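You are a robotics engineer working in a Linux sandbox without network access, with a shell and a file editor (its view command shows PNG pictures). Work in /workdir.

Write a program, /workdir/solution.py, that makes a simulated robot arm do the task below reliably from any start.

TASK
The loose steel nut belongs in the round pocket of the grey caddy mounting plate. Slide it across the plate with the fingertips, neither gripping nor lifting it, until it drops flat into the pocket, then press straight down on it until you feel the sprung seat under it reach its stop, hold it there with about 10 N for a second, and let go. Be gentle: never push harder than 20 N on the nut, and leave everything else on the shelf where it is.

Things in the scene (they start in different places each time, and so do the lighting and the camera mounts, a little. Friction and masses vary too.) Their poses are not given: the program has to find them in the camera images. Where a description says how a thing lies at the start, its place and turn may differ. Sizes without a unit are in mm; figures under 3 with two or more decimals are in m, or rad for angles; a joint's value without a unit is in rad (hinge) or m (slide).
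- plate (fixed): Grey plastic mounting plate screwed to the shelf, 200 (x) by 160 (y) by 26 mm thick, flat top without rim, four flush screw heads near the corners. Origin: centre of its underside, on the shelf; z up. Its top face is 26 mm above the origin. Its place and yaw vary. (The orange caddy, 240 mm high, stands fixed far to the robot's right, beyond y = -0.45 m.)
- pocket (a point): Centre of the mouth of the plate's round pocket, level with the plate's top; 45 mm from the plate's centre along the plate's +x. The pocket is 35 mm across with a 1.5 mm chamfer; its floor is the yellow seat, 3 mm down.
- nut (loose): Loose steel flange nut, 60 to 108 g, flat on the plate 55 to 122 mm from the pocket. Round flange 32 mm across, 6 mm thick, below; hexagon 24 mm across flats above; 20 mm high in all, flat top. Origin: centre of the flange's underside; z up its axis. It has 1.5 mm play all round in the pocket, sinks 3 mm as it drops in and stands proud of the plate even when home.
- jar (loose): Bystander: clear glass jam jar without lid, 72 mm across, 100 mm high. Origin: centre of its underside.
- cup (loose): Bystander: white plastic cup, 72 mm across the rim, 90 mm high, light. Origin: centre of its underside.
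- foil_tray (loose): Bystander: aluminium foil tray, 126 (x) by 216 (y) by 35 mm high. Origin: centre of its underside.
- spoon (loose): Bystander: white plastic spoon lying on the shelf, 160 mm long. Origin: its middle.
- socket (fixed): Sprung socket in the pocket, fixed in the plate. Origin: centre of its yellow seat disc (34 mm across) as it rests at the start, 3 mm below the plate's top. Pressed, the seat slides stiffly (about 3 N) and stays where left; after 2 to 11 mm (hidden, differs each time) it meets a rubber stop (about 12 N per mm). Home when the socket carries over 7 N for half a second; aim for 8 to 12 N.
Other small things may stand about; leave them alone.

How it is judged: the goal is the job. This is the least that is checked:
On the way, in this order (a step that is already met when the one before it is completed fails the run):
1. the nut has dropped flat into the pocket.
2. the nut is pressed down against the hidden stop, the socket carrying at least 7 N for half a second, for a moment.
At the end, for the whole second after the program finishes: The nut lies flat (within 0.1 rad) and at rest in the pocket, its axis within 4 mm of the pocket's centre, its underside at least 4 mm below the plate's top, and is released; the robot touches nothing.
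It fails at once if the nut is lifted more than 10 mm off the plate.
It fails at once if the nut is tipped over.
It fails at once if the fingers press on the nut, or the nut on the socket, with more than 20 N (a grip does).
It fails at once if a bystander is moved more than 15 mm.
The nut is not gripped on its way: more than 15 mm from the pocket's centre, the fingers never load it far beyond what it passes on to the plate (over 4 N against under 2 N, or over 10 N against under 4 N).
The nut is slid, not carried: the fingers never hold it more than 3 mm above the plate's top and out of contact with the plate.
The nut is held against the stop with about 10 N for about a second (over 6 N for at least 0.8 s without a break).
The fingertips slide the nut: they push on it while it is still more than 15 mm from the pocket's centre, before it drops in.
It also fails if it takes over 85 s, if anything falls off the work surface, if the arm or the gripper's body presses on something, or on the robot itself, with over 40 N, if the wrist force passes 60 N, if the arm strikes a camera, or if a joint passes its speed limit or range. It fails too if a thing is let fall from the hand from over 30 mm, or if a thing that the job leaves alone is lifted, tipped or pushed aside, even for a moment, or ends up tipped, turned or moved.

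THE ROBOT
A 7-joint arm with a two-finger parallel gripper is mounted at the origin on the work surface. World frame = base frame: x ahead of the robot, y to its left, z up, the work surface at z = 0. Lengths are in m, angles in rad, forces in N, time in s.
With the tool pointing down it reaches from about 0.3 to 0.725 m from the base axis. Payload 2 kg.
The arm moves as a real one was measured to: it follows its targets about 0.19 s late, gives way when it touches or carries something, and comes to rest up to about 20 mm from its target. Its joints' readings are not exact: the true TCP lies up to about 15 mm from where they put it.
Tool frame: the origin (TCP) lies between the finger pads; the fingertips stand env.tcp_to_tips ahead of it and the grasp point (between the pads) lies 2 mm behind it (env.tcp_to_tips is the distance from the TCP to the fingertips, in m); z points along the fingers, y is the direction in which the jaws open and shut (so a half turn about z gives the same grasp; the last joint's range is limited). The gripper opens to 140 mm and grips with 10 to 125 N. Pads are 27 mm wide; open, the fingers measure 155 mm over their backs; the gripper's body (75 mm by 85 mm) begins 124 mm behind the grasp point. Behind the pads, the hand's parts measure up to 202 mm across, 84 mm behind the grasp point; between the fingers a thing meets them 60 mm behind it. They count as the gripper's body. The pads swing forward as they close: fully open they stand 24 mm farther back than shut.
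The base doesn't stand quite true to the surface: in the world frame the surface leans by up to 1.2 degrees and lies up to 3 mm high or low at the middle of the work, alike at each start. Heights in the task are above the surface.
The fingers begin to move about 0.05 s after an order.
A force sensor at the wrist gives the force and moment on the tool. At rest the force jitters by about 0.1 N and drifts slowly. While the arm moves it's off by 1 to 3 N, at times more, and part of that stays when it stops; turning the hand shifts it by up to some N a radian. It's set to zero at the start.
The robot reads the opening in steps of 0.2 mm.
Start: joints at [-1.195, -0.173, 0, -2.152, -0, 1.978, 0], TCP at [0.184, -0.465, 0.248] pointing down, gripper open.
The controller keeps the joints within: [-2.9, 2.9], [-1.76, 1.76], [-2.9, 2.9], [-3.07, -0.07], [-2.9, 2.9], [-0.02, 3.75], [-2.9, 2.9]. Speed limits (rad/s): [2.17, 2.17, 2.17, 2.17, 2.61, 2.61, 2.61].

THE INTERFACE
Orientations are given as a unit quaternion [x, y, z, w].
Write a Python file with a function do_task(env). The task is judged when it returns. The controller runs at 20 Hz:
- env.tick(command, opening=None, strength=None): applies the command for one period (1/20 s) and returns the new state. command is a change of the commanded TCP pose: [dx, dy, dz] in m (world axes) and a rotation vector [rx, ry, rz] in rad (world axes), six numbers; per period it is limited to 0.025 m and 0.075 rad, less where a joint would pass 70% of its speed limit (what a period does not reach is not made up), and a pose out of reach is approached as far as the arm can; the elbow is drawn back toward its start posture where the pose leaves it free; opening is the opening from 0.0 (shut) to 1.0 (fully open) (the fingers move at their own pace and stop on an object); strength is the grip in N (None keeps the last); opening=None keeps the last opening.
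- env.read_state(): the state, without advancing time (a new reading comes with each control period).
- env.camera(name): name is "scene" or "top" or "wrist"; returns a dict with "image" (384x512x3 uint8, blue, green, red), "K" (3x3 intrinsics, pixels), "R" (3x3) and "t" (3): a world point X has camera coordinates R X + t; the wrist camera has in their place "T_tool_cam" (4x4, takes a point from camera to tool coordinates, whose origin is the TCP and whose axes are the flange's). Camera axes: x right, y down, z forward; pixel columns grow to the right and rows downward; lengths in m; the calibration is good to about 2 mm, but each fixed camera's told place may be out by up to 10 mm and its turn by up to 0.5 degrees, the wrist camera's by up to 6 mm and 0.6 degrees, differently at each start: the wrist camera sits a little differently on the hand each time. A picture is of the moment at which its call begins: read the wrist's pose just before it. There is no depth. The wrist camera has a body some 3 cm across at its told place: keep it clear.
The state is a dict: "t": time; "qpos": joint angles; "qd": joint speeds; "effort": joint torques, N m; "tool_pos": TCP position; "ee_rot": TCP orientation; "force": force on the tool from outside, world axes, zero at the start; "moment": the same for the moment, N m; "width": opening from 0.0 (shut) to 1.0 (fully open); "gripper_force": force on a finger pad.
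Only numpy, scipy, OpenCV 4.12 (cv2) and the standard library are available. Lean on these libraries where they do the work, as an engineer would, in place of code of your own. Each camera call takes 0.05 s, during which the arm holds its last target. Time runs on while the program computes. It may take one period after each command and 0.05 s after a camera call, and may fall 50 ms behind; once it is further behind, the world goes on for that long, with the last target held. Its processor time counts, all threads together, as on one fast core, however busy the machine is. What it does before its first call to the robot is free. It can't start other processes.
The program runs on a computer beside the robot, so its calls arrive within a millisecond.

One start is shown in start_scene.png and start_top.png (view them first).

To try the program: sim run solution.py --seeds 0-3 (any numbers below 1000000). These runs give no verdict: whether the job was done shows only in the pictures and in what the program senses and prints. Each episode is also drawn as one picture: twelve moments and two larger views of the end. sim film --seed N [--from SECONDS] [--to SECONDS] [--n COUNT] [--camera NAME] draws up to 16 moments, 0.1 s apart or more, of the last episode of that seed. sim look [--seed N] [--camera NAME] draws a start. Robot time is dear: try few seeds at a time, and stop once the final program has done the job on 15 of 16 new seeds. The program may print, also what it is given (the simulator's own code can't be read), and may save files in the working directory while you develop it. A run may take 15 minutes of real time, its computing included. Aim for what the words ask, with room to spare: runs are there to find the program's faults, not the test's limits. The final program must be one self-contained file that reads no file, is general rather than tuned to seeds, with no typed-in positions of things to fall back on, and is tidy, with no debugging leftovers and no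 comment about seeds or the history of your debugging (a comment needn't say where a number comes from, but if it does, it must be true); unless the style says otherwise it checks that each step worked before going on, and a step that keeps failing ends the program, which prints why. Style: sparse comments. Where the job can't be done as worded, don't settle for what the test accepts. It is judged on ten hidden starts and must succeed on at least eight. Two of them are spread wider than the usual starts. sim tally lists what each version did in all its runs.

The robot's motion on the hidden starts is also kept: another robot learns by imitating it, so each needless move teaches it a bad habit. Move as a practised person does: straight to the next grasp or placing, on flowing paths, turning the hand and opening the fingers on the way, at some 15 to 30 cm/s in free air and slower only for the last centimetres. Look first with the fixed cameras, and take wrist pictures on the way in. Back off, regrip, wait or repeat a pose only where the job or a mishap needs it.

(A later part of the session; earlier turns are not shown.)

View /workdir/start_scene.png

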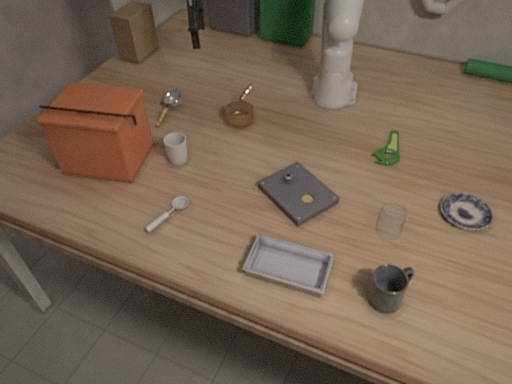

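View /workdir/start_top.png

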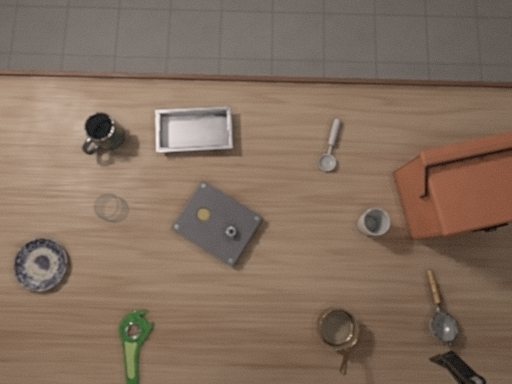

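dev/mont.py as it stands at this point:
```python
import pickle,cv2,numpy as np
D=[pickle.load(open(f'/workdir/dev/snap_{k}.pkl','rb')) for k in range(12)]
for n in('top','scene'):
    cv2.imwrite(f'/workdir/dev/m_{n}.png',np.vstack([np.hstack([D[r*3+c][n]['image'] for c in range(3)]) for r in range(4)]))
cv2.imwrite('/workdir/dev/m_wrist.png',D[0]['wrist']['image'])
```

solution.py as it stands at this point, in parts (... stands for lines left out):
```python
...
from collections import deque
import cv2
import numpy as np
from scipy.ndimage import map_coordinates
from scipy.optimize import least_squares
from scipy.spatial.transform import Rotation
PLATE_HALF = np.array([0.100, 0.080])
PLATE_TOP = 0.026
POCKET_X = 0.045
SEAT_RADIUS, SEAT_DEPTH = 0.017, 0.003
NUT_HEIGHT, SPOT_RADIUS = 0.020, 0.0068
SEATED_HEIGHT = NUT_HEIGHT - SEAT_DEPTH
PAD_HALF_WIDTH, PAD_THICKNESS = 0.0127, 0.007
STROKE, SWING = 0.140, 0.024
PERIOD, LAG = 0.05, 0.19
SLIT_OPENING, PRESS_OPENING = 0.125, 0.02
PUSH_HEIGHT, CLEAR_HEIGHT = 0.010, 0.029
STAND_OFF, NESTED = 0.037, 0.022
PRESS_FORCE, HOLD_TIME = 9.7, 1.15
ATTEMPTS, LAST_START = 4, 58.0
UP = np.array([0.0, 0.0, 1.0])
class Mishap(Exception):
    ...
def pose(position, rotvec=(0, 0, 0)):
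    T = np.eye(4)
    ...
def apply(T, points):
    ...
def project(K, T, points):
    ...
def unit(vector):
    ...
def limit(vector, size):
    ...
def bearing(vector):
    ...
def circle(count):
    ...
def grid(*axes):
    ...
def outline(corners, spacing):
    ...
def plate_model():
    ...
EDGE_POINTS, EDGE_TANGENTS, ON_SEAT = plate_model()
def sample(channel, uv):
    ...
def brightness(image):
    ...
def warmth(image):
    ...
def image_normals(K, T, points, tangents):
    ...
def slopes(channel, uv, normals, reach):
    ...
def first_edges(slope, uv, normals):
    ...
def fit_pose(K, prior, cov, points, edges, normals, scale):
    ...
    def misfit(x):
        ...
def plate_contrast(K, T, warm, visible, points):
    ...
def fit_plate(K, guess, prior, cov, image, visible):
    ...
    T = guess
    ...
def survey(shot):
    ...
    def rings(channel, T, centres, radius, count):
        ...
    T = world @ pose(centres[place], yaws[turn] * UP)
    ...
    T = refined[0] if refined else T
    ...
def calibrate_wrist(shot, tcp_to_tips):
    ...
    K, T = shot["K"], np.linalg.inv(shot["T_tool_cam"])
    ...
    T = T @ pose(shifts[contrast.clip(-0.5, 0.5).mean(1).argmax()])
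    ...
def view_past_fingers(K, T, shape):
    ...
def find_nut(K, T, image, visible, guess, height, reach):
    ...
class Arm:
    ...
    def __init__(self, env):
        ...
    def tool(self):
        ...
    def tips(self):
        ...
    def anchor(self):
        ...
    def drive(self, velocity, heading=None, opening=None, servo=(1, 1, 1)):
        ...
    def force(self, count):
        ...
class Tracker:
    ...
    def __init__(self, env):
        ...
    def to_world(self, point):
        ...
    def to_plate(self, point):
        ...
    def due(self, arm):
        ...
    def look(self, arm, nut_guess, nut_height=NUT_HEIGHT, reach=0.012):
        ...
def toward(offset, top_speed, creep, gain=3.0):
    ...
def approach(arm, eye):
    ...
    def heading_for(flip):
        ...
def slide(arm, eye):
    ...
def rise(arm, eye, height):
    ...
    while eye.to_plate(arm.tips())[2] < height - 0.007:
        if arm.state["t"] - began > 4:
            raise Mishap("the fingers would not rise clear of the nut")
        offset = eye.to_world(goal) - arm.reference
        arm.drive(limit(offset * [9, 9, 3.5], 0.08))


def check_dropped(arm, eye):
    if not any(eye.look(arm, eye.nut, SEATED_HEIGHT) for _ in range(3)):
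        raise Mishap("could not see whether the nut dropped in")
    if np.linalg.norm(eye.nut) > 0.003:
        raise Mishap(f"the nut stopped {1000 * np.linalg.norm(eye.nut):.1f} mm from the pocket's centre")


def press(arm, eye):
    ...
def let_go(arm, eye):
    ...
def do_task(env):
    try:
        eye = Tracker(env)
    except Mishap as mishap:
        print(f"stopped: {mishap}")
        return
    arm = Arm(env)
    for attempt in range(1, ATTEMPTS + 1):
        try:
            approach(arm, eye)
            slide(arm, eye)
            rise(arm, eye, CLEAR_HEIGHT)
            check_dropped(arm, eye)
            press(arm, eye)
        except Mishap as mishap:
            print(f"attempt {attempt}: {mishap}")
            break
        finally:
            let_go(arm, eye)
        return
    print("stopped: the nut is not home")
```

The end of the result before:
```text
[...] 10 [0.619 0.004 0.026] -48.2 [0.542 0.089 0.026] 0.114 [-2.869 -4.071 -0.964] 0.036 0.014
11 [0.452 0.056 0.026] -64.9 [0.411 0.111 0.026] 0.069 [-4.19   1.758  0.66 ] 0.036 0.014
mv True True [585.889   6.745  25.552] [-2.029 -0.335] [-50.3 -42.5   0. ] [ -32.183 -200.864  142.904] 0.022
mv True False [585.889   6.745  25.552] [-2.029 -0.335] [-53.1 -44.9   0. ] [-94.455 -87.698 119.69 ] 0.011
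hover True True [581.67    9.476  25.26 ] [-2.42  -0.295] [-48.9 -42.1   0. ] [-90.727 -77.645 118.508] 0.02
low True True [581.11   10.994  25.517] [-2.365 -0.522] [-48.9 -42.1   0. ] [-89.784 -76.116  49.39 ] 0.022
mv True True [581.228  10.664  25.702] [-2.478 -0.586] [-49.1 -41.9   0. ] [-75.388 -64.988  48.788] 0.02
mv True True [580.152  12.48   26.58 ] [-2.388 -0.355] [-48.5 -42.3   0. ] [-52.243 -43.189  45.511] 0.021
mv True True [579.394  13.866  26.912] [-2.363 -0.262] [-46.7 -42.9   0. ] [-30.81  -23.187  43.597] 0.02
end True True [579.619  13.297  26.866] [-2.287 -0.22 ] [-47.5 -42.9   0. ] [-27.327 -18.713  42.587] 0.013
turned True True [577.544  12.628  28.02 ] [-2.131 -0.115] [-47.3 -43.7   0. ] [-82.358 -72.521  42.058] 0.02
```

```bash
cd /workdir; cat > dev/wrap.py <<'E'

import pickle as _pk, os as _os
_task = do_task
_L = dict(ticks=[], pics=[], marks=[])
def _mark(name):
    f = globals()[name]
    def g(arm, eye, *a):
        _L['marks'].append((name, arm.state['t'])); _L['arm'] = arm; _L['eye'] = eye; _L['phase'] = name
        return f(arm, eye, *a)
    globals()[name] = g
for _n in ('approach', 'slide', 'rise', 'check_dropped', 'press', 'let_go'): _mark(_n)
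class _Env:
    def __init__(s, e): s.e = e; s.tcp_to_tips = e.tcp_to_tips
    def read_state(s): return s.e.read_state()
    def camera(s, n):
        st = s.e.read_state(); c = s.e.camera(n); _L['pics'].append((n, st, c, _L.get('phase'), len(_L['ticks']))); return c
    def tick(s, c, *a):
        st = s.e.tick(c, *a); arm, eye = _L['arm'], _L['eye']
        _L['ticks'].append(dict(s=st, c=c, ref=arm.reference.copy(), err=arm.error.copy(), P=eye.plate.copy(), nut=eye.nut.copy(), ph=_L['phase'], ps=eye.plate_seen, ns=eye.nut_seen))
        return st
def do_task(env):
    try:
        _task(_Env(env))
        if '_extra' in globals(): _extra(_L['arm'], _L['eye'])
    finally:
        print([(n, round(t, 1)) for n, t in _L['marks']])
        k = len([f for f in _os.listdir('/workdir/dev') if f.startswith('rec_')]); print('rec', k)
        _pk.dump({x: _L[x] for x in ('ticks', 'pics', 'marks')}, open('/workdir/dev/rec_%d.pkl' % k, 'wb'))
E
cat > dev/show.py <<'E'
import sys,pickle;sys.path.insert(0,'.')
from solution import *
np.set_printoptions(precision=1,suppress=True,linewidth=200,formatter={'float':lambda x:'%6.1f'%x})
L=pickle.load(open(f'dev/rec_{sys.argv[1]}.pkl','rb'));ev=int(sys.argv[2]);t0=float(sys.argv[3]) if len(sys.argv)>3 else 0
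n0=[k for k in L['ticks'] if k['ph']=='slide'] or L['ticks'][-1:];a=-unit(n0[0]['nut']);B=np.array([a,np.cross(UP,a),UP])
print('t ph tips(ahead,aside,up) err nut force plate tilt')
for k in L['ticks'][::ev]:
    s=k['s']
    if s['t']<t0: continue
    T=pose(s['tool_pos'],Rotation.from_quat(s['ee_rot']).as_rotvec());P=k['P'];R=B@P[:3,:3].T
    print('%5.2f'%s['t'],k['ph'][:5].ljust(5),B@apply(np.linalg.inv(P)@T,.017*UP)*1e3,R@k['err']*1e3,(B@k['nut'])[:2]*1e3,R@s['force'],P[:3,3]*1e3,np.degrees(P[:2,2]),'%.2f'%s['width'],'P' if s['t']-k['ps']<.35 else '-','N' if s['t']-k['ns']<.35 else '-')
ims=[]
pics=[p for p in L['pics'][2:]]
for i in np.linspace(0,len(pics)-1,12).round().astype(int):
    n,s,c,ph,j=pics[i];im=cv2.resize(c['image'][128:384,128:384],None,fx=1.5,fy=1.5);cv2.putText(im,'%.2f %s'%(s['t'],ph),(5,20),0,.6,(0,255,0));ims.append(im)
cv2.imwrite('dev/a.png',np.vstack([np.hstack(ims[i:i+4]) for i in (0,4,8)]))
E
cat solution.py dev/wrap.py > dev/run.py; sim run dev/run.py --seeds 2; python3 dev/show.py 0 2
```

View /workdir/dev/a.png

```text
seed 2: ran (14.15 s)
  peaks (forces smoothed over 0.04 s; joint_speed as a share of its limit): {'wrist_N': 11.01, 'joint_speed': 0.31}
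  printed:
    nut home: held at 10.0 N, its top 8.8 mm above the plate
    [('approach', 0.1), ('slide', 3.5), ('rise', 6.3), ('check_dropped', 6.8), ('press', 6.8), ('let_go', 11.6)]
    rec 0
seed 2 drawn, picture: /workdir/pics/film_14_2.png
1 run
t ph tips(ahead,aside,up) err nut force plate tilt
 0.15 appro [-256.3 -567.3  201.2] [   0.0    0.0    0.0] [ -64.3   -2.7] [  -0.1    0.0    0.0] [ 575.5   20.1   26.5] [  -0.0   -0.0] 1.00 - -
 0.25 appro [-256.3 -567.2  201.1] [   0.1    0.2   -0.0] [ -64.3   -2.7] [   0.2   -0.6   -0.0] [ 575.5   20.1   26.5] [  -0.0   -0.0] 0.84 - -
 0.35 appro [-255.6 -565.5  200.1] [   0.4    1.3    0.2] [ -64.3   -2.7] [  -0.9   -1.5   -0.1] [ 575.5   20.1   26.5] [  -0.0   -0.0] 0.66 - -
 0.45 appro [-252.6 -558.6  197.4] [   0.3    3.3    1.6] [ -64.3   -2.7] [  -0.0   -2.1   -1.0] [ 575.5   20.1   26.5] [  -0.0   -0.0] 0.48 - -
 0.55 appro [-246.6 -543.7  194.7] [  -0.8    4.8    3.4] [ -64.3   -2.7] [  -0.2   -0.6    0.3] [ 575.5   20.1   26.5] [  -0.0   -0.0] 0.30 - -
 0.65 appro [-238.3 -521.0  193.5] [  -2.9    4.9    3.7] [ -64.3   -2.7] [  -1.5    0.1   -0.1] [ 575.5   20.1   26.5] [  -0.0   -0.0] 0.13 - -
 0.75 appro [-229.2 -493.1  194.0] [  -5.4    2.9    1.7] [ -64.3   -2.7] [   1.5   -0.7   -0.6] [ 575.5   20.1   26.5] [  -0.0   -0.0] 0.12 - -
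 0.85 appro [-222.9 -463.8  194.6] [  -6.4   -0.4   -1.7] [ -64.3   -2.7] [   1.0    0.6    0.5] [ 575.5   20.1   26.5] [  -0.0   -0.0] 0.12 - -
 0.95 appro [-220.4 -435.7  193.1] [  -3.6   -3.4   -4.1] [ -64.3   -2.7] [   0.1    0.8    0.9] [ 575.5   20.1   26.5] [  -0.0   -0.0] 0.12 - -
 1.05 appro [-219.4 -409.7  189.0] [   2.5   -4.6   -4.0] [ -64.3   -2.7] [  -0.2    0.1    0.7] [ 575.5   20.1   26.5] [  -0.0   -0.0] 0.12 - -
 1.15 appro [-214.5 -386.1  183.6] [   7.1   -3.4   -1.9] [ -64.3   -2.7] [  -0.9   -0.6    1.6] [ 575.5   20.1   26.5] [  -0.0   -0.0] 0.12 - -
 1.25 appro [-204.9 -362.3  178.5] [   6.7   -0.8    0.5] [ -64.3   -2.7] [  -0.4   -0.6   -1.1] [ 575.5   20.1   26.5] [  -0.0   -0.0] 0.12 - -
 1.35 appro [-193.3 -336.5  174.4] [   2.8    0.3    2.1] [ -64.3   -2.7] [  -1.1   -0.5   -1.9] [ 575.5   20.1   26.5] [  -0.0   -0.0] 0.12 - -
 1.45 appro [-183.5 -309.6  171.7] [  -1.2   -0.4    2.1] [ -64.3   -2.7] [   0.6    1.0   -1.9] [ 575.5   20.1   26.5] [  -0.0   -0.0] 0.12 - -
 1.55 appro [-176.7 -283.3  169.6] [  -2.3   -1.4    1.0] [ -64.3   -2.7] [   0.6    1.4   -1.1] [ 575.5   20.1   26.5] [  -0.0   -0.0] 0.12 - -
 1.65 appro [-171.8 -258.2  167.2] [  -0.8   -1.3   -0.6] [ -64.3   -2.7] [  -0.4    0.7   -0.0] [ 575.5   20.1   26.5] [  -0.0   -0.0] 0.12 - -
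 1.75 appro [-166.6 -233.9  163.9] [   1.4   -0.1   -1.6] [ -64.3   -2.7] [  -0.1   -0.7   -0.2] [ 575.5   20.1   26.5] [  -0.0   -0.0] 0.12 - -
 1.85 appro [-160.5 -209.5  159.8] [   2.8    1.3   -1.9] [ -64.3   -2.7] [  -0.0    0.6   -0.7] [ 575.5   20.1   26.5] [  -0.0   -0.0] 0.12 - -
 1.95 appro [-153.6 -184.3  155.5] [   3.5    2.3   -2.3] [ -64.3   -2.7] [  -1.8    0.2    0.3] [ 575.5   20.1   26.5] [  -0.0   -0.0] 0.12 - -
 2.05 appro [-146.8 -158.9  149.1] [   3.4    2.4   -2.1] [ -64.3   -2.7] [   0.4   -0.1    0.5] [ 575.5   20.1   26.5] [  -0.0   -0.0] 0.12 - -
 2.20 appro [-147.0 -109.2  132.6] [   4.4    2.8    1.0] [ -68.6    2.1] [  -0.5    2.9   -1.3] [ 583.3    3.3   32.2] [  -0.3    0.1] 0.12 P N
 2.30 appro [-140.7  -86.7  126.2] [   5.5    3.7    1.1] [ -68.6    2.1] [   0.3    0.1    0.3] [ 583.3    3.3   32.2] [  -0.3    0.1] 0.12 P N
 2.45 appro [-122.5  -54.0  127.5] [   2.6    2.5   -3.2] [ -66.5    0.8] [  -0.1    1.5    0.1] [ 585.6    8.8   23.6] [  -2.1   -1.0] 0.12 P N
 2.55 appro [-115.0  -35.1  115.3] [   0.9   -0.6   -5.1] [ -66.5    0.8] [  -0.7    0.4    2.0] [ 585.6    8.8   23.6] [  -2.1   -1.0] 0.12 P N
 2.70 appro [-102.8  -17.2   88.1] [  -1.4   -0.7   -1.8] [ -66.5    0.8] [   0.0    0.8   -0.5] [ 582.1   10.7   24.6] [  -2.4   -0.8] 0.12 P -
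 2.80 appro [-102.2   -9.5   70.7] [  -0.1    0.3    2.9] [ -66.5    0.8] [  -0.4    0.2   -2.0] [ 582.1   10.7   24.6] [  -2.4   -0.8] 0.12 P -
 2.95 appro [-102.4   -0.0   52.1] [   1.2   -0.1    6.2] [ -64.4   -0.7] [  -0.1    0.4   -0.8] [ 581.5   10.4   24.5] [  -2.5   -0.8] 0.12 P N
 3.05 appro [-102.0    3.2   45.8] [   1.3   -2.2    4.0] [ -64.4   -0.7] [  -0.1    0.3   -0.0] [ 581.5   10.4   24.5] [  -2.5   -0.8] 0.12 P N
 3.20 appro [ -98.0    1.9   38.9] [  -1.2   -2.6   -2.4] [ -64.4    1.4] [  -0.3    0.1    0.4] [ 580.9   10.3   25.0] [  -2.6   -0.8] 0.12 P N
 3.30 appro [ -96.2   -0.0   33.8] [  -3.1   -0.5   -4.7] [ -64.4    1.4] [   0.6   -0.6    1.0] [ 580.9   10.3   25.0] [  -2.6   -0.8] 0.12 P N
 3.45 appro [ -96.7    1.1   21.9] [  -4.8    1.1   -2.4] [ -64.1   -0.0] [  -0.3    0.9    0.0] [ 580.8   10.6   25.0] [  -2.6   -0.7] 0.12 P N
 3.55 appro [-100.1    3.6   14.4] [  -2.5   -0.8    1.8] [ -64.1   -0.0] [   0.3    1.2   -0.4] [ 580.8   10.6   25.0] [  -2.6   -0.7] 0.12 P N
 3.70 slide [-102.7    3.7    9.8] [   1.9   -3.8    4.5] [ -64.1    1.1] [  -0.6    0.2   -0.0] [ 580.5   10.8   25.2] [  -2.8   -0.7] 0.12 P N
 3.80 slide [-101.3    1.7    9.9] [   2.2   -3.0    2.9] [ -64.1    1.1] [  -0.5    1.3    0.6] [ 580.5   10.8   25.2] [  -2.8   -0.7] 0.12 P N
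 3.95 slide [ -95.6   -3.1   11.8] [   0.7    1.8    0.5] [ -63.9    0.2] [   0.4    0.5    0.3] [ 580.8   10.6   25.4] [  -2.8   -0.7] 0.12 P N
 4.05 slide [ -91.7   -4.0   13.4] [  -0.6    4.0   -1.6] [ -63.9    0.2] [   0.8   -0.5   -0.4] [ 580.8   10.6   25.4] [  -2.8   -0.7] 0.12 P N
 4.20 slide [ -87.2   -0.5   13.4] [   0.1    1.8   -3.0] [ -61.0   -1.4] [  -0.8    0.7    0.8] [ 581.0   11.1   25.3] [  -2.8   -0.7] 0.12 P N
 4.30 slide [ -84.2    2.2   12.0] [   1.9   -1.5   -2.1] [ -61.0   -1.4] [  -1.5    0.5    2.5] [ 581.0   11.1   25.3] [  -2.8   -0.7] 0.12 P N
 4.45 slide [ -73.5    2.0   11.4] [   0.9   -2.9   -1.5] [ -55.5    2.4] [  -1.3    1.7    3.7] [ 580.7   11.0   25.5] [  -2.9   -0.7] 0.12 P N
 4.55 slide [ -66.0    0.3   11.3] [  -1.7   -1.3   -1.3] [ -55.5    2.4] [  -0.8    0.9    3.3] [ 580.7   11.0   25.5] [  -2.9   -0.7] 0.12 P N
 4.70 slide [ -56.0   -1.8   10.5] [  -4.3    0.9   -1.1] [ -36.9   -1.5] [  -0.2   -0.3    4.9] [ 579.8   12.1   26.0] [  -2.8   -0.7] 0.12 P N
 4.80 slide [ -53.0   -1.0   10.4] [  -3.4    0.7   -0.9] [ -36.9   -1.5] [  -0.5    0.3    3.7] [ 579.8   12.1   26.0] [  -2.8   -0.7] 0.12 P N
 4.95 slide [ -49.1    0.4   10.2] [   0.5   -0.7   -0.7] [ -27.5   -1.0] [  -1.0    0.2    3.4] [ 579.6   12.5   26.1] [  -2.8   -0.7] 0.12 P N
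 5.05 slide [ -45.8    1.1   10.2] [   2.2   -1.6   -0.6] [ -27.5   -1.0] [  -1.7    0.5    2.5] [ 579.6   12.5   26.1] [  -2.8   -0.7] 0.12 P N
 5.20 slide [ -38.1    0.3   10.0] [   1.0   -1.3   -0.3] [ -19.5    0.5] [  -0.7    0.5    3.0] [ 579.9   12.6   26.0] [  -2.6   -0.6] 0.12 P N
 5.30 slide [ -33.4   -0.3    9.9] [  -1.4   -0.5   -0.1] [ -19.5    0.5] [  -0.9    0.9    3.4] [ 579.9   12.6   26.0] [  -2.6   -0.6] 0.12 P N
 5.45 slide [ -30.0   -0.7    9.7] [  -2.6    0.4    0.0] [  -7.7   -1.2] [  -0.9    0.2    4.5] [ 579.9   12.7   26.0] [  -2.5   -0.6] 0.12 P N
 5.55 slide [ -29.7   -0.6    9.7] [  -1.4    0.4    0.1] [  -7.7   -1.2] [  -1.1   -0.2    4.1] [ 579.9   12.7   26.0] [  -2.5   -0.6] 0.12 P N
 5.70 slide [ -29.1   -0.4    9.5] [   0.8    0.5    0.1] [  -5.9   -1.1] [  -0.8    0.1    4.3] [ 579.9   12.7   26.2] [  -2.3   -0.5] 0.12 P N
 5.80 slide [ -28.0   -0.1    9.5] [   1.4    0.3    0.2] [  -5.9   -1.1] [  -1.0    0.3    3.5] [ 579.9   12.7   26.2] [  -2.3   -0.5] 0.12 P N
 5.95 slide [ -25.0    0.2    9.2] [   0.4    0.0    0.4] [  -3.6   -0.3] [  -1.0    0.7    2.9] [ 579.9   12.7   26.3] [  -2.3   -0.5] 0.12 P N
 6.05 slide [ -23.6    0.5    8.2] [  -0.8   -0.2    0.8] [  -3.6   -0.3] [  -0.8    0.6    0.8] [ 579.9   12.7   26.3] [  -2.3   -0.5] 0.12 P N
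 6.20 slide [ -23.6    0.3    5.5] [  -0.1   -0.0    3.8] [  -1.4    0.2] [  -0.4    1.2    1.5] [ 579.9   12.7   26.3] [  -2.2   -0.4] 0.12 P N
 6.30 slide [ -23.6    0.2    5.9] [   0.4    0.0    4.2] [  -1.4    0.2] [   0.3    0.6   -0.7] [ 579.9   12.7   26.3] [  -2.2   -0.4] 0.12 P N
 6.45 rise  [ -22.9   -0.0    7.3] [   0.1    0.4    3.1] [  -0.9    0.1] [  -0.7    1.2    0.0] [ 579.9   12.7   26.3] [  -2.1   -0.4] 0.12 P N
 6.55 rise  [ -22.8    0.1    8.2] [  -0.9    0.2    2.9] [  -0.9    0.1] [  -0.1    0.8   -0.8] [ 579.9   12.7   26.3] [  -2.1   -0.4] 0.12 P N
 6.65 rise  [ -23.1   -0.1   10.5] [  -2.3    0.2    4.8] [  -0.9    0.1] [  -0.3    0.5   -1.6] [ 579.9   12.7   26.3] [  -2.1   -0.4] 0.12 P N
 6.75 rise  [ -23.9   -0.3   15.4] [  -3.8    0.5    6.4] [  -0.9    0.1] [   0.6    1.4   -0.9] [ 579.9   12.7   26.3] [  -2.1   -0.4] 0.12 - -
 6.85 rise  [ -24.5   -0.2   22.6] [  -3.7    0.5    4.7] [  -0.9    0.1] [   0.5    0.7    0.2] [ 579.9   12.7   26.3] [  -2.1   -0.4] 0.12 - -
 7.00 press [ -24.8    0.4   33.0] [  -3.5    0.1   -2.7] [  -0.3    0.1] [   0.3    0.4    1.0] [ 580.1   12.7   26.7] [  -2.1   -0.4] 0.05 P N
 7.10 press [ -24.0    0.2   35.0] [  -2.2   -0.3   -6.4] [  -0.3    0.1] [  -0.1    0.8    0.4] [ 580.1   12.7   26.7] [  -2.1   -0.4] 0.02 P N
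 7.20 press [ -24.2   -2.0   33.1] [   2.3    0.9   -5.9] [  -0.3    0.1] [  -0.5    0.4    0.4] [ 580.1   12.7   26.7] [  -2.1   -0.4] 0.02 - -
 7.30 press [ -22.6   -4.2   30.1] [   8.0    3.5   -3.6] [  -0.3    0.1] [  -0.5    0.1    0.3] [ 580.1   12.7   26.7] [  -2.1   -0.4] 0.02 - -
 7.40 press [ -15.7   -3.9   27.9] [   9.0    4.6   -1.1] [  -0.3    0.1] [  -0.9    0.1   -0.3] [ 580.1   12.7   26.7] [  -2.1   -0.4] 0.02 - -
 7.50 press [  -5.8   -1.1   27.0] [   3.7    2.8    0.1] [  -0.3    0.1] [   0.8    0.6   -0.1] [ 580.1   12.7   26.7] [  -2.1   -0.4] 0.02 - -
 7.60 press [   1.3    1.7   25.8] [  -3.1   -0.4    0.5] [  -0.3    0.1] [   1.3    0.6    0.7] [ 580.1   12.7   26.7] [  -2.1   -0.4] 0.02 - -
 7.70 press [   2.5    2.7   24.0] [  -5.8   -2.4    1.1] [  -0.3    0.1] [  -0.2    0.7   -0.8] [ 580.1   12.7   26.7] [  -2.1   -0.4] 0.02 - -
 7.80 press [   1.7    2.4   22.9] [  -4.1   -2.5    1.6] [  -0.3    0.1] [  -0.6    0.6    0.1] [ 580.1   12.7   26.7] [  -2.1   -0.4] 0.02 - -
 7.90 press [   1.3    1.4   22.5] [  -2.9   -1.9    1.0] [  -0.3    0.1] [  -0.6   -0.1    0.0] [ 580.1   12.7   26.7] [  -2.1   -0.4] 0.02 - -
 8.00 press [   1.0    0.2   22.0] [  -2.3   -0.7    0.2] [  -0.3    0.1] [   0.2    0.3    0.5] [ 580.1   12.7   26.7] [  -2.1   -0.4] 0.02 - -
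 8.10 press [   0.3   -0.6   21.3] [  -1.5    0.4   -0.4] [  -0.3    0.1] [   0.4    0.4    1.0] [ 580.1   12.7   26.7] [  -2.1   -0.4] 0.02 - -
 8.20 press [  -1.0   -0.6   20.5] [  -0.3    0.8   -0.9] [  -0.3    0.1] [   0.1    0.4    0.1] [ 580.1   12.7   26.7] [  -2.1   -0.4] 0.02 - -
 8.30 press [  -2.1    0.0   19.7] [   1.1    0.4   -1.3] [  -0.3    0.1] [  -0.4    0.8    0.1] [ 580.1   12.7   26.7] [  -2.1   -0.4] 0.02 - -
 8.40 press [  -2.8    0.4   18.7] [   2.0   -0.2   -1.5] [  -0.3    0.1] [   0.5    0.9    1.6] [ 580.1   12.7   26.7] [  -2.1   -0.4] 0.02 - -
 8.50 press [  -2.8    0.3   18.6] [   2.4   -0.2   -2.1] [  -0.3    0.1] [   1.1    1.2    1.8] [ 580.1   12.7   26.7] [  -2.1   -0.4] 0.02 - -
 8.60 press [  -2.9    0.2   18.3] [   2.5   -0.1   -3.2] [  -0.3    0.1] [   1.0    1.3    1.9] [ 580.1   12.7   26.7] [  -2.1   -0.4] 0.02 - -
 8.70 press [  -2.9    0.2   17.4] [   2.5   -0.1   -4.0] [  -0.3    0.1] [   0.5    1.3    2.2] [ 580.1   12.7   26.7] [  -2.1   -0.4] 0.02 - -
 8.80 press [  -2.8    0.2   15.9] [   2.4   -0.1   -4.3] [  -0.3    0.1] [   0.5    1.1    2.7] [ 580.1   12.7   26.7] [  -2.1   -0.4] 0.02 - -
 8.90 press [  -2.8    0.1   14.2] [   2.3   -0.1   -4.3] [  -0.3    0.1] [   0.1    1.8    2.4] [ 580.1   12.7   26.7] [  -2.1   -0.4] 0.02 - -
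 9.00 press [  -2.6   -0.0   12.4] [   2.2   -0.0   -4.0] [  -0.3    0.1] [  -0.8    1.3    2.5] [ 580.1   12.7   26.7] [  -2.1   -0.4] 0.02 - -
 9.10 press [  -2.4   -0.2   10.6] [   1.9    0.1   -3.7] [  -0.3    0.1] [  -0.7    1.4    2.6] [ 580.1   12.7   26.7] [  -2.1   -0.4] 0.02 - -
 9.20 press [  -1.6   -0.2    9.1] [   1.6    0.2   -3.4] [  -0.3    0.1] [  -0.3    1.4    3.0] [ 580.1   12.7   26.7] [  -2.1   -0.4] 0.02 - -
 9.30 press [  -1.0    0.1    8.9] [   0.4   -0.1   -4.2] [  -0.3    0.1] [  -1.9    0.6    5.5] [ 580.1   12.7   26.7] [  -2.1   -0.4] 0.02 - -
 9.40 press [  -1.0    0.1    8.9] [   0.2   -0.2   -5.7] [  -0.3    0.1] [  -2.1    0.7    6.1] [ 580.1   12.7   26.7] [  -2.1   -0.4] 0.02 - -
 9.50 press [  -1.0    0.0    8.9] [   0.2   -0.2   -7.0] [  -0.3    0.1] [  -2.0    0.8    6.5] [ 580.1   12.7   26.7] [  -2.1   -0.4] 0.02 - -
 9.60 press [  -1.0    0.1    8.9] [   0.2   -0.2   -8.1] [  -0.3    0.1] [  -2.1    0.6    7.0] [ 580.1   12.7   26.7] [  -2.1   -0.4] 0.02 - -
 9.70 press [  -1.0    0.1    8.9] [   0.2   -0.2   -8.9] [  -0.3    0.1] [  -2.2    0.8    7.4] [ 580.1   12.7   26.7] [  -2.1   -0.4] 0.02 - -
 9.80 press [  -1.0    0.1    8.9] [   0.1   -0.2   -9.6] [  -0.3    0.1] [  -2.1    0.7    7.7] [ 580.1   12.7   26.7] [  -2.1   -0.4] 0.02 - -
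 9.90 press [  -1.0    0.0    8.9] [   0.1   -0.2  -10.3] [  -0.3    0.1] [  -2.4    0.8    7.9] [ 580.1   12.7   26.7] [  -2.1   -0.4] 0.02 - -
10.00 press [  -1.0    0.0    8.9] [   0.1   -0.2  -10.8] [  -0.3    0.1] [  -2.5    0.7    8.1] [ 580.1   12.7   26.7] [  -2.1   -0.4] 0.02 - -
10.10 press [  -1.0    0.0    8.8] [   0.1   -0.2  -11.2] [  -0.3    0.1] [  -2.7    0.8    8.1] [ 580.1   12.7   26.7] [  -2.1   -0.4] 0.02 - -
10.20 press [  -1.0    0.0    8.9] [   0.1   -0.2  -11.7] [  -0.3    0.1] [  -2.6    0.7    8.4] [ 580.1   12.7   26.7] [  -2.1   -0.4] 0.02 - -
10.30 press [  -1.0    0.0    8.8] [   0.0   -0.2  -12.0] [  -0.3    0.1] [  -2.6    0.6    8.4] [ 580.1   12.7   26.7] [  -2.1   -0.4] 0.02 - -
10.40 press [  -1.0    0.0    8.8] [   0.0   -0.2  -12.4] [  -0.3    0.1] [  -2.9    0.7    8.7] [ 580.1   12.7   26.7] [  -2.1   -0.4] 0.02 - -
10.50 press [  -1.0    0.0    8.8] [  -0.0   -0.2  -12.8] [  -0.3    0.1] [  -2.9    0.6    9.0] [ 580.1   12.7   26.7] [  -2.1   -0.4] 0.02 - -
10.60 press [  -1.0    0.0    8.8] [  -0.0   -0.2  -13.1] [  -0.3    0.1] [  -3.2    0.5    9.2] [ 580.1   12.7   26.7] [  -2.1   -0.4] 0.02 - -
10.70 press [  -0.9    0.0    8.8] [  -0.1   -0.3  -13.3] [  -0.3    0.1] [  -3.0    0.8    9.4] [ 580.1   12.7   26.7] [  -2.1   -0.4] 0.02 - -
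10.80 press [  -0.9    0.0    8.8] [  -0.1   -0.3  -13.6] [  -0.3    0.1] [  -3.2    0.6    9.7] [ 580.1   12.7   26.7] [  -2.1   -0.4] 0.02 - -
10.90 press [  -0.9    0.0    8.8] [  -0.1   -0.3  -13.7] [  -0.3    0.1] [  -3.2    0.6    9.6] [ 580.1   12.7   26.7] [  -2.1   -0.4] 0.02 - -
11.00 press [  -0.9    0.0    8.8] [  -0.1   -0.3  -13.9] [  -0.3    0.1] [  -3.3    0.6    9.7] [ 580.1   12.7   26.7] [  -2.1   -0.4] 0.02 - -
11.10 press [  -0.9    0.0    8.8] [  -0.2   -0.3  -14.0] [  -0.3    0.1] [  -3.5    0.6    9.9] [ 580.1   12.7   26.7] [  -2.1   -0.4] 0.02 - -
11.20 press [  -0.9    0.0    8.8] [  -0.2   -0.3  -14.0] [  -0.3    0.1] [  -3.5    0.6   10.1] [ 580.1   12.7   26.7] [  -2.1   -0.4] 0.02 - -
11.30 press [  -0.8    0.0    8.8] [  -0.2   -0.3  -14.1] [  -0.3    0.1] [  -3.7    0.5   10.2] [ 580.1   12.7   26.7] [  -2.1   -0.4] 0.02 - -
11.40 press [  -0.9    0.1    8.8] [  -0.2   -0.3  -14.1] [  -0.3    0.1] [  -3.5    0.5   10.2] [ 580.1   12.7   26.7] [  -2.1   -0.4] 0.02 - -
11.50 press [  -0.8    0.1    8.8] [  -0.2   -0.3  -14.2] [  -0.3    0.1] [  -3.8    0.2   10.3] [ 580.1   12.7   26.7] [  -2.1   -0.4] 0.02 - -
11.60 press [  -0.8    0.1    8.8] [  -0.2   -0.3  -14.2] [  -0.3    0.1] [  -3.9    0.4   10.2] [ 580.1   12.7   26.7] [  -2.1   -0.4] 0.02 - -
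11.70 let_g [  -0.8    0.1    8.8] [  -0.2   -0.3  -14.2] [  -0.3    0.1] [  -4.0    0.4    9.7] [ 580.1   12.7   26.7] [  -2.1   -0.4] 0.02 - -
11.80 let_g [  -0.6    0.2    9.0] [  -0.3   -0.3  -13.7] [  -0.3    0.1] [  -3.6    0.7    6.4] [ 580.1   12.7   26.7] [  -2.1   -0.4] 0.02 - -
11.90 let_g [   0.6    0.2    9.5] [  -0.5   -0.4  -10.3] [  -0.3    0.1] [  -0.3    0.5    0.2] [ 580.1   12.7   26.7] [  -2.1   -0.4] 0.02 - -
12.00 let_g [   5.3   -0.1   12.8] [  -3.2   -0.0   -2.8] [  -0.3    0.1] [   0.1   -0.1   -0.1] [ 580.1   12.7   26.7] [  -2.1   -0.4] 0.02 - -
12.10 let_g [   9.3   -0.1   19.9] [  -7.8    0.4    5.6] [  -0.3    0.1] [   0.2    0.8   -1.2] [ 580.1   12.7   26.7] [  -2.1   -0.4] 0.02 - -
12.20 let_g [  10.0    0.4   30.6] [  -9.8    0.4   11.2] [  -0.3    0.1] [   1.5   -0.3   -0.1] [ 580.1   12.7   26.7] [  -2.1   -0.4] 0.02 - -
12.30 let_g [   8.2    1.5   43.1] [  -8.4   -0.1   12.1] [  -0.3    0.1] [   0.5    0.3    0.5] [ 580.1   12.7   26.7] [  -2.1   -0.4] 0.02 - -
12.40 let_g [   6.0    2.9   54.2] [  -6.1   -1.4    9.2] [  -0.3    0.1] [  -0.3    1.4    1.2] [ 580.1   12.7   26.7] [  -2.1   -0.4] 0.02 - -
12.50 let_g [   3.4    3.0   61.5] [  -3.4   -2.2    5.9] [  -0.3    0.1] [   0.6   -0.1    0.4] [ 580.1   12.7   26.7] [  -2.1   -0.4] 0.02 - -
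12.60 let_g [   1.4    1.8   65.2] [  -0.9   -1.5    4.4] [  -0.3    0.1] [  -0.6   -0.1   -0.0] [ 580.1   12.7   26.7] [  -2.1   -0.4] 0.02 - -
12.70 let_g [   0.8    0.2   66.6] [   0.6    0.2    4.5] [  -0.3    0.1] [  -0.1   -0.3    0.8] [ 580.1   12.7   26.7] [  -2.1   -0.4] 0.02 - -
12.80 let_g [   0.9   -0.6   66.8] [   0.7    1.4    5.4] [  -0.3    0.1] [  -0.0    0.6   -0.1] [ 580.1   12.7   26.7] [  -2.1   -0.4] 0.02 - -
```

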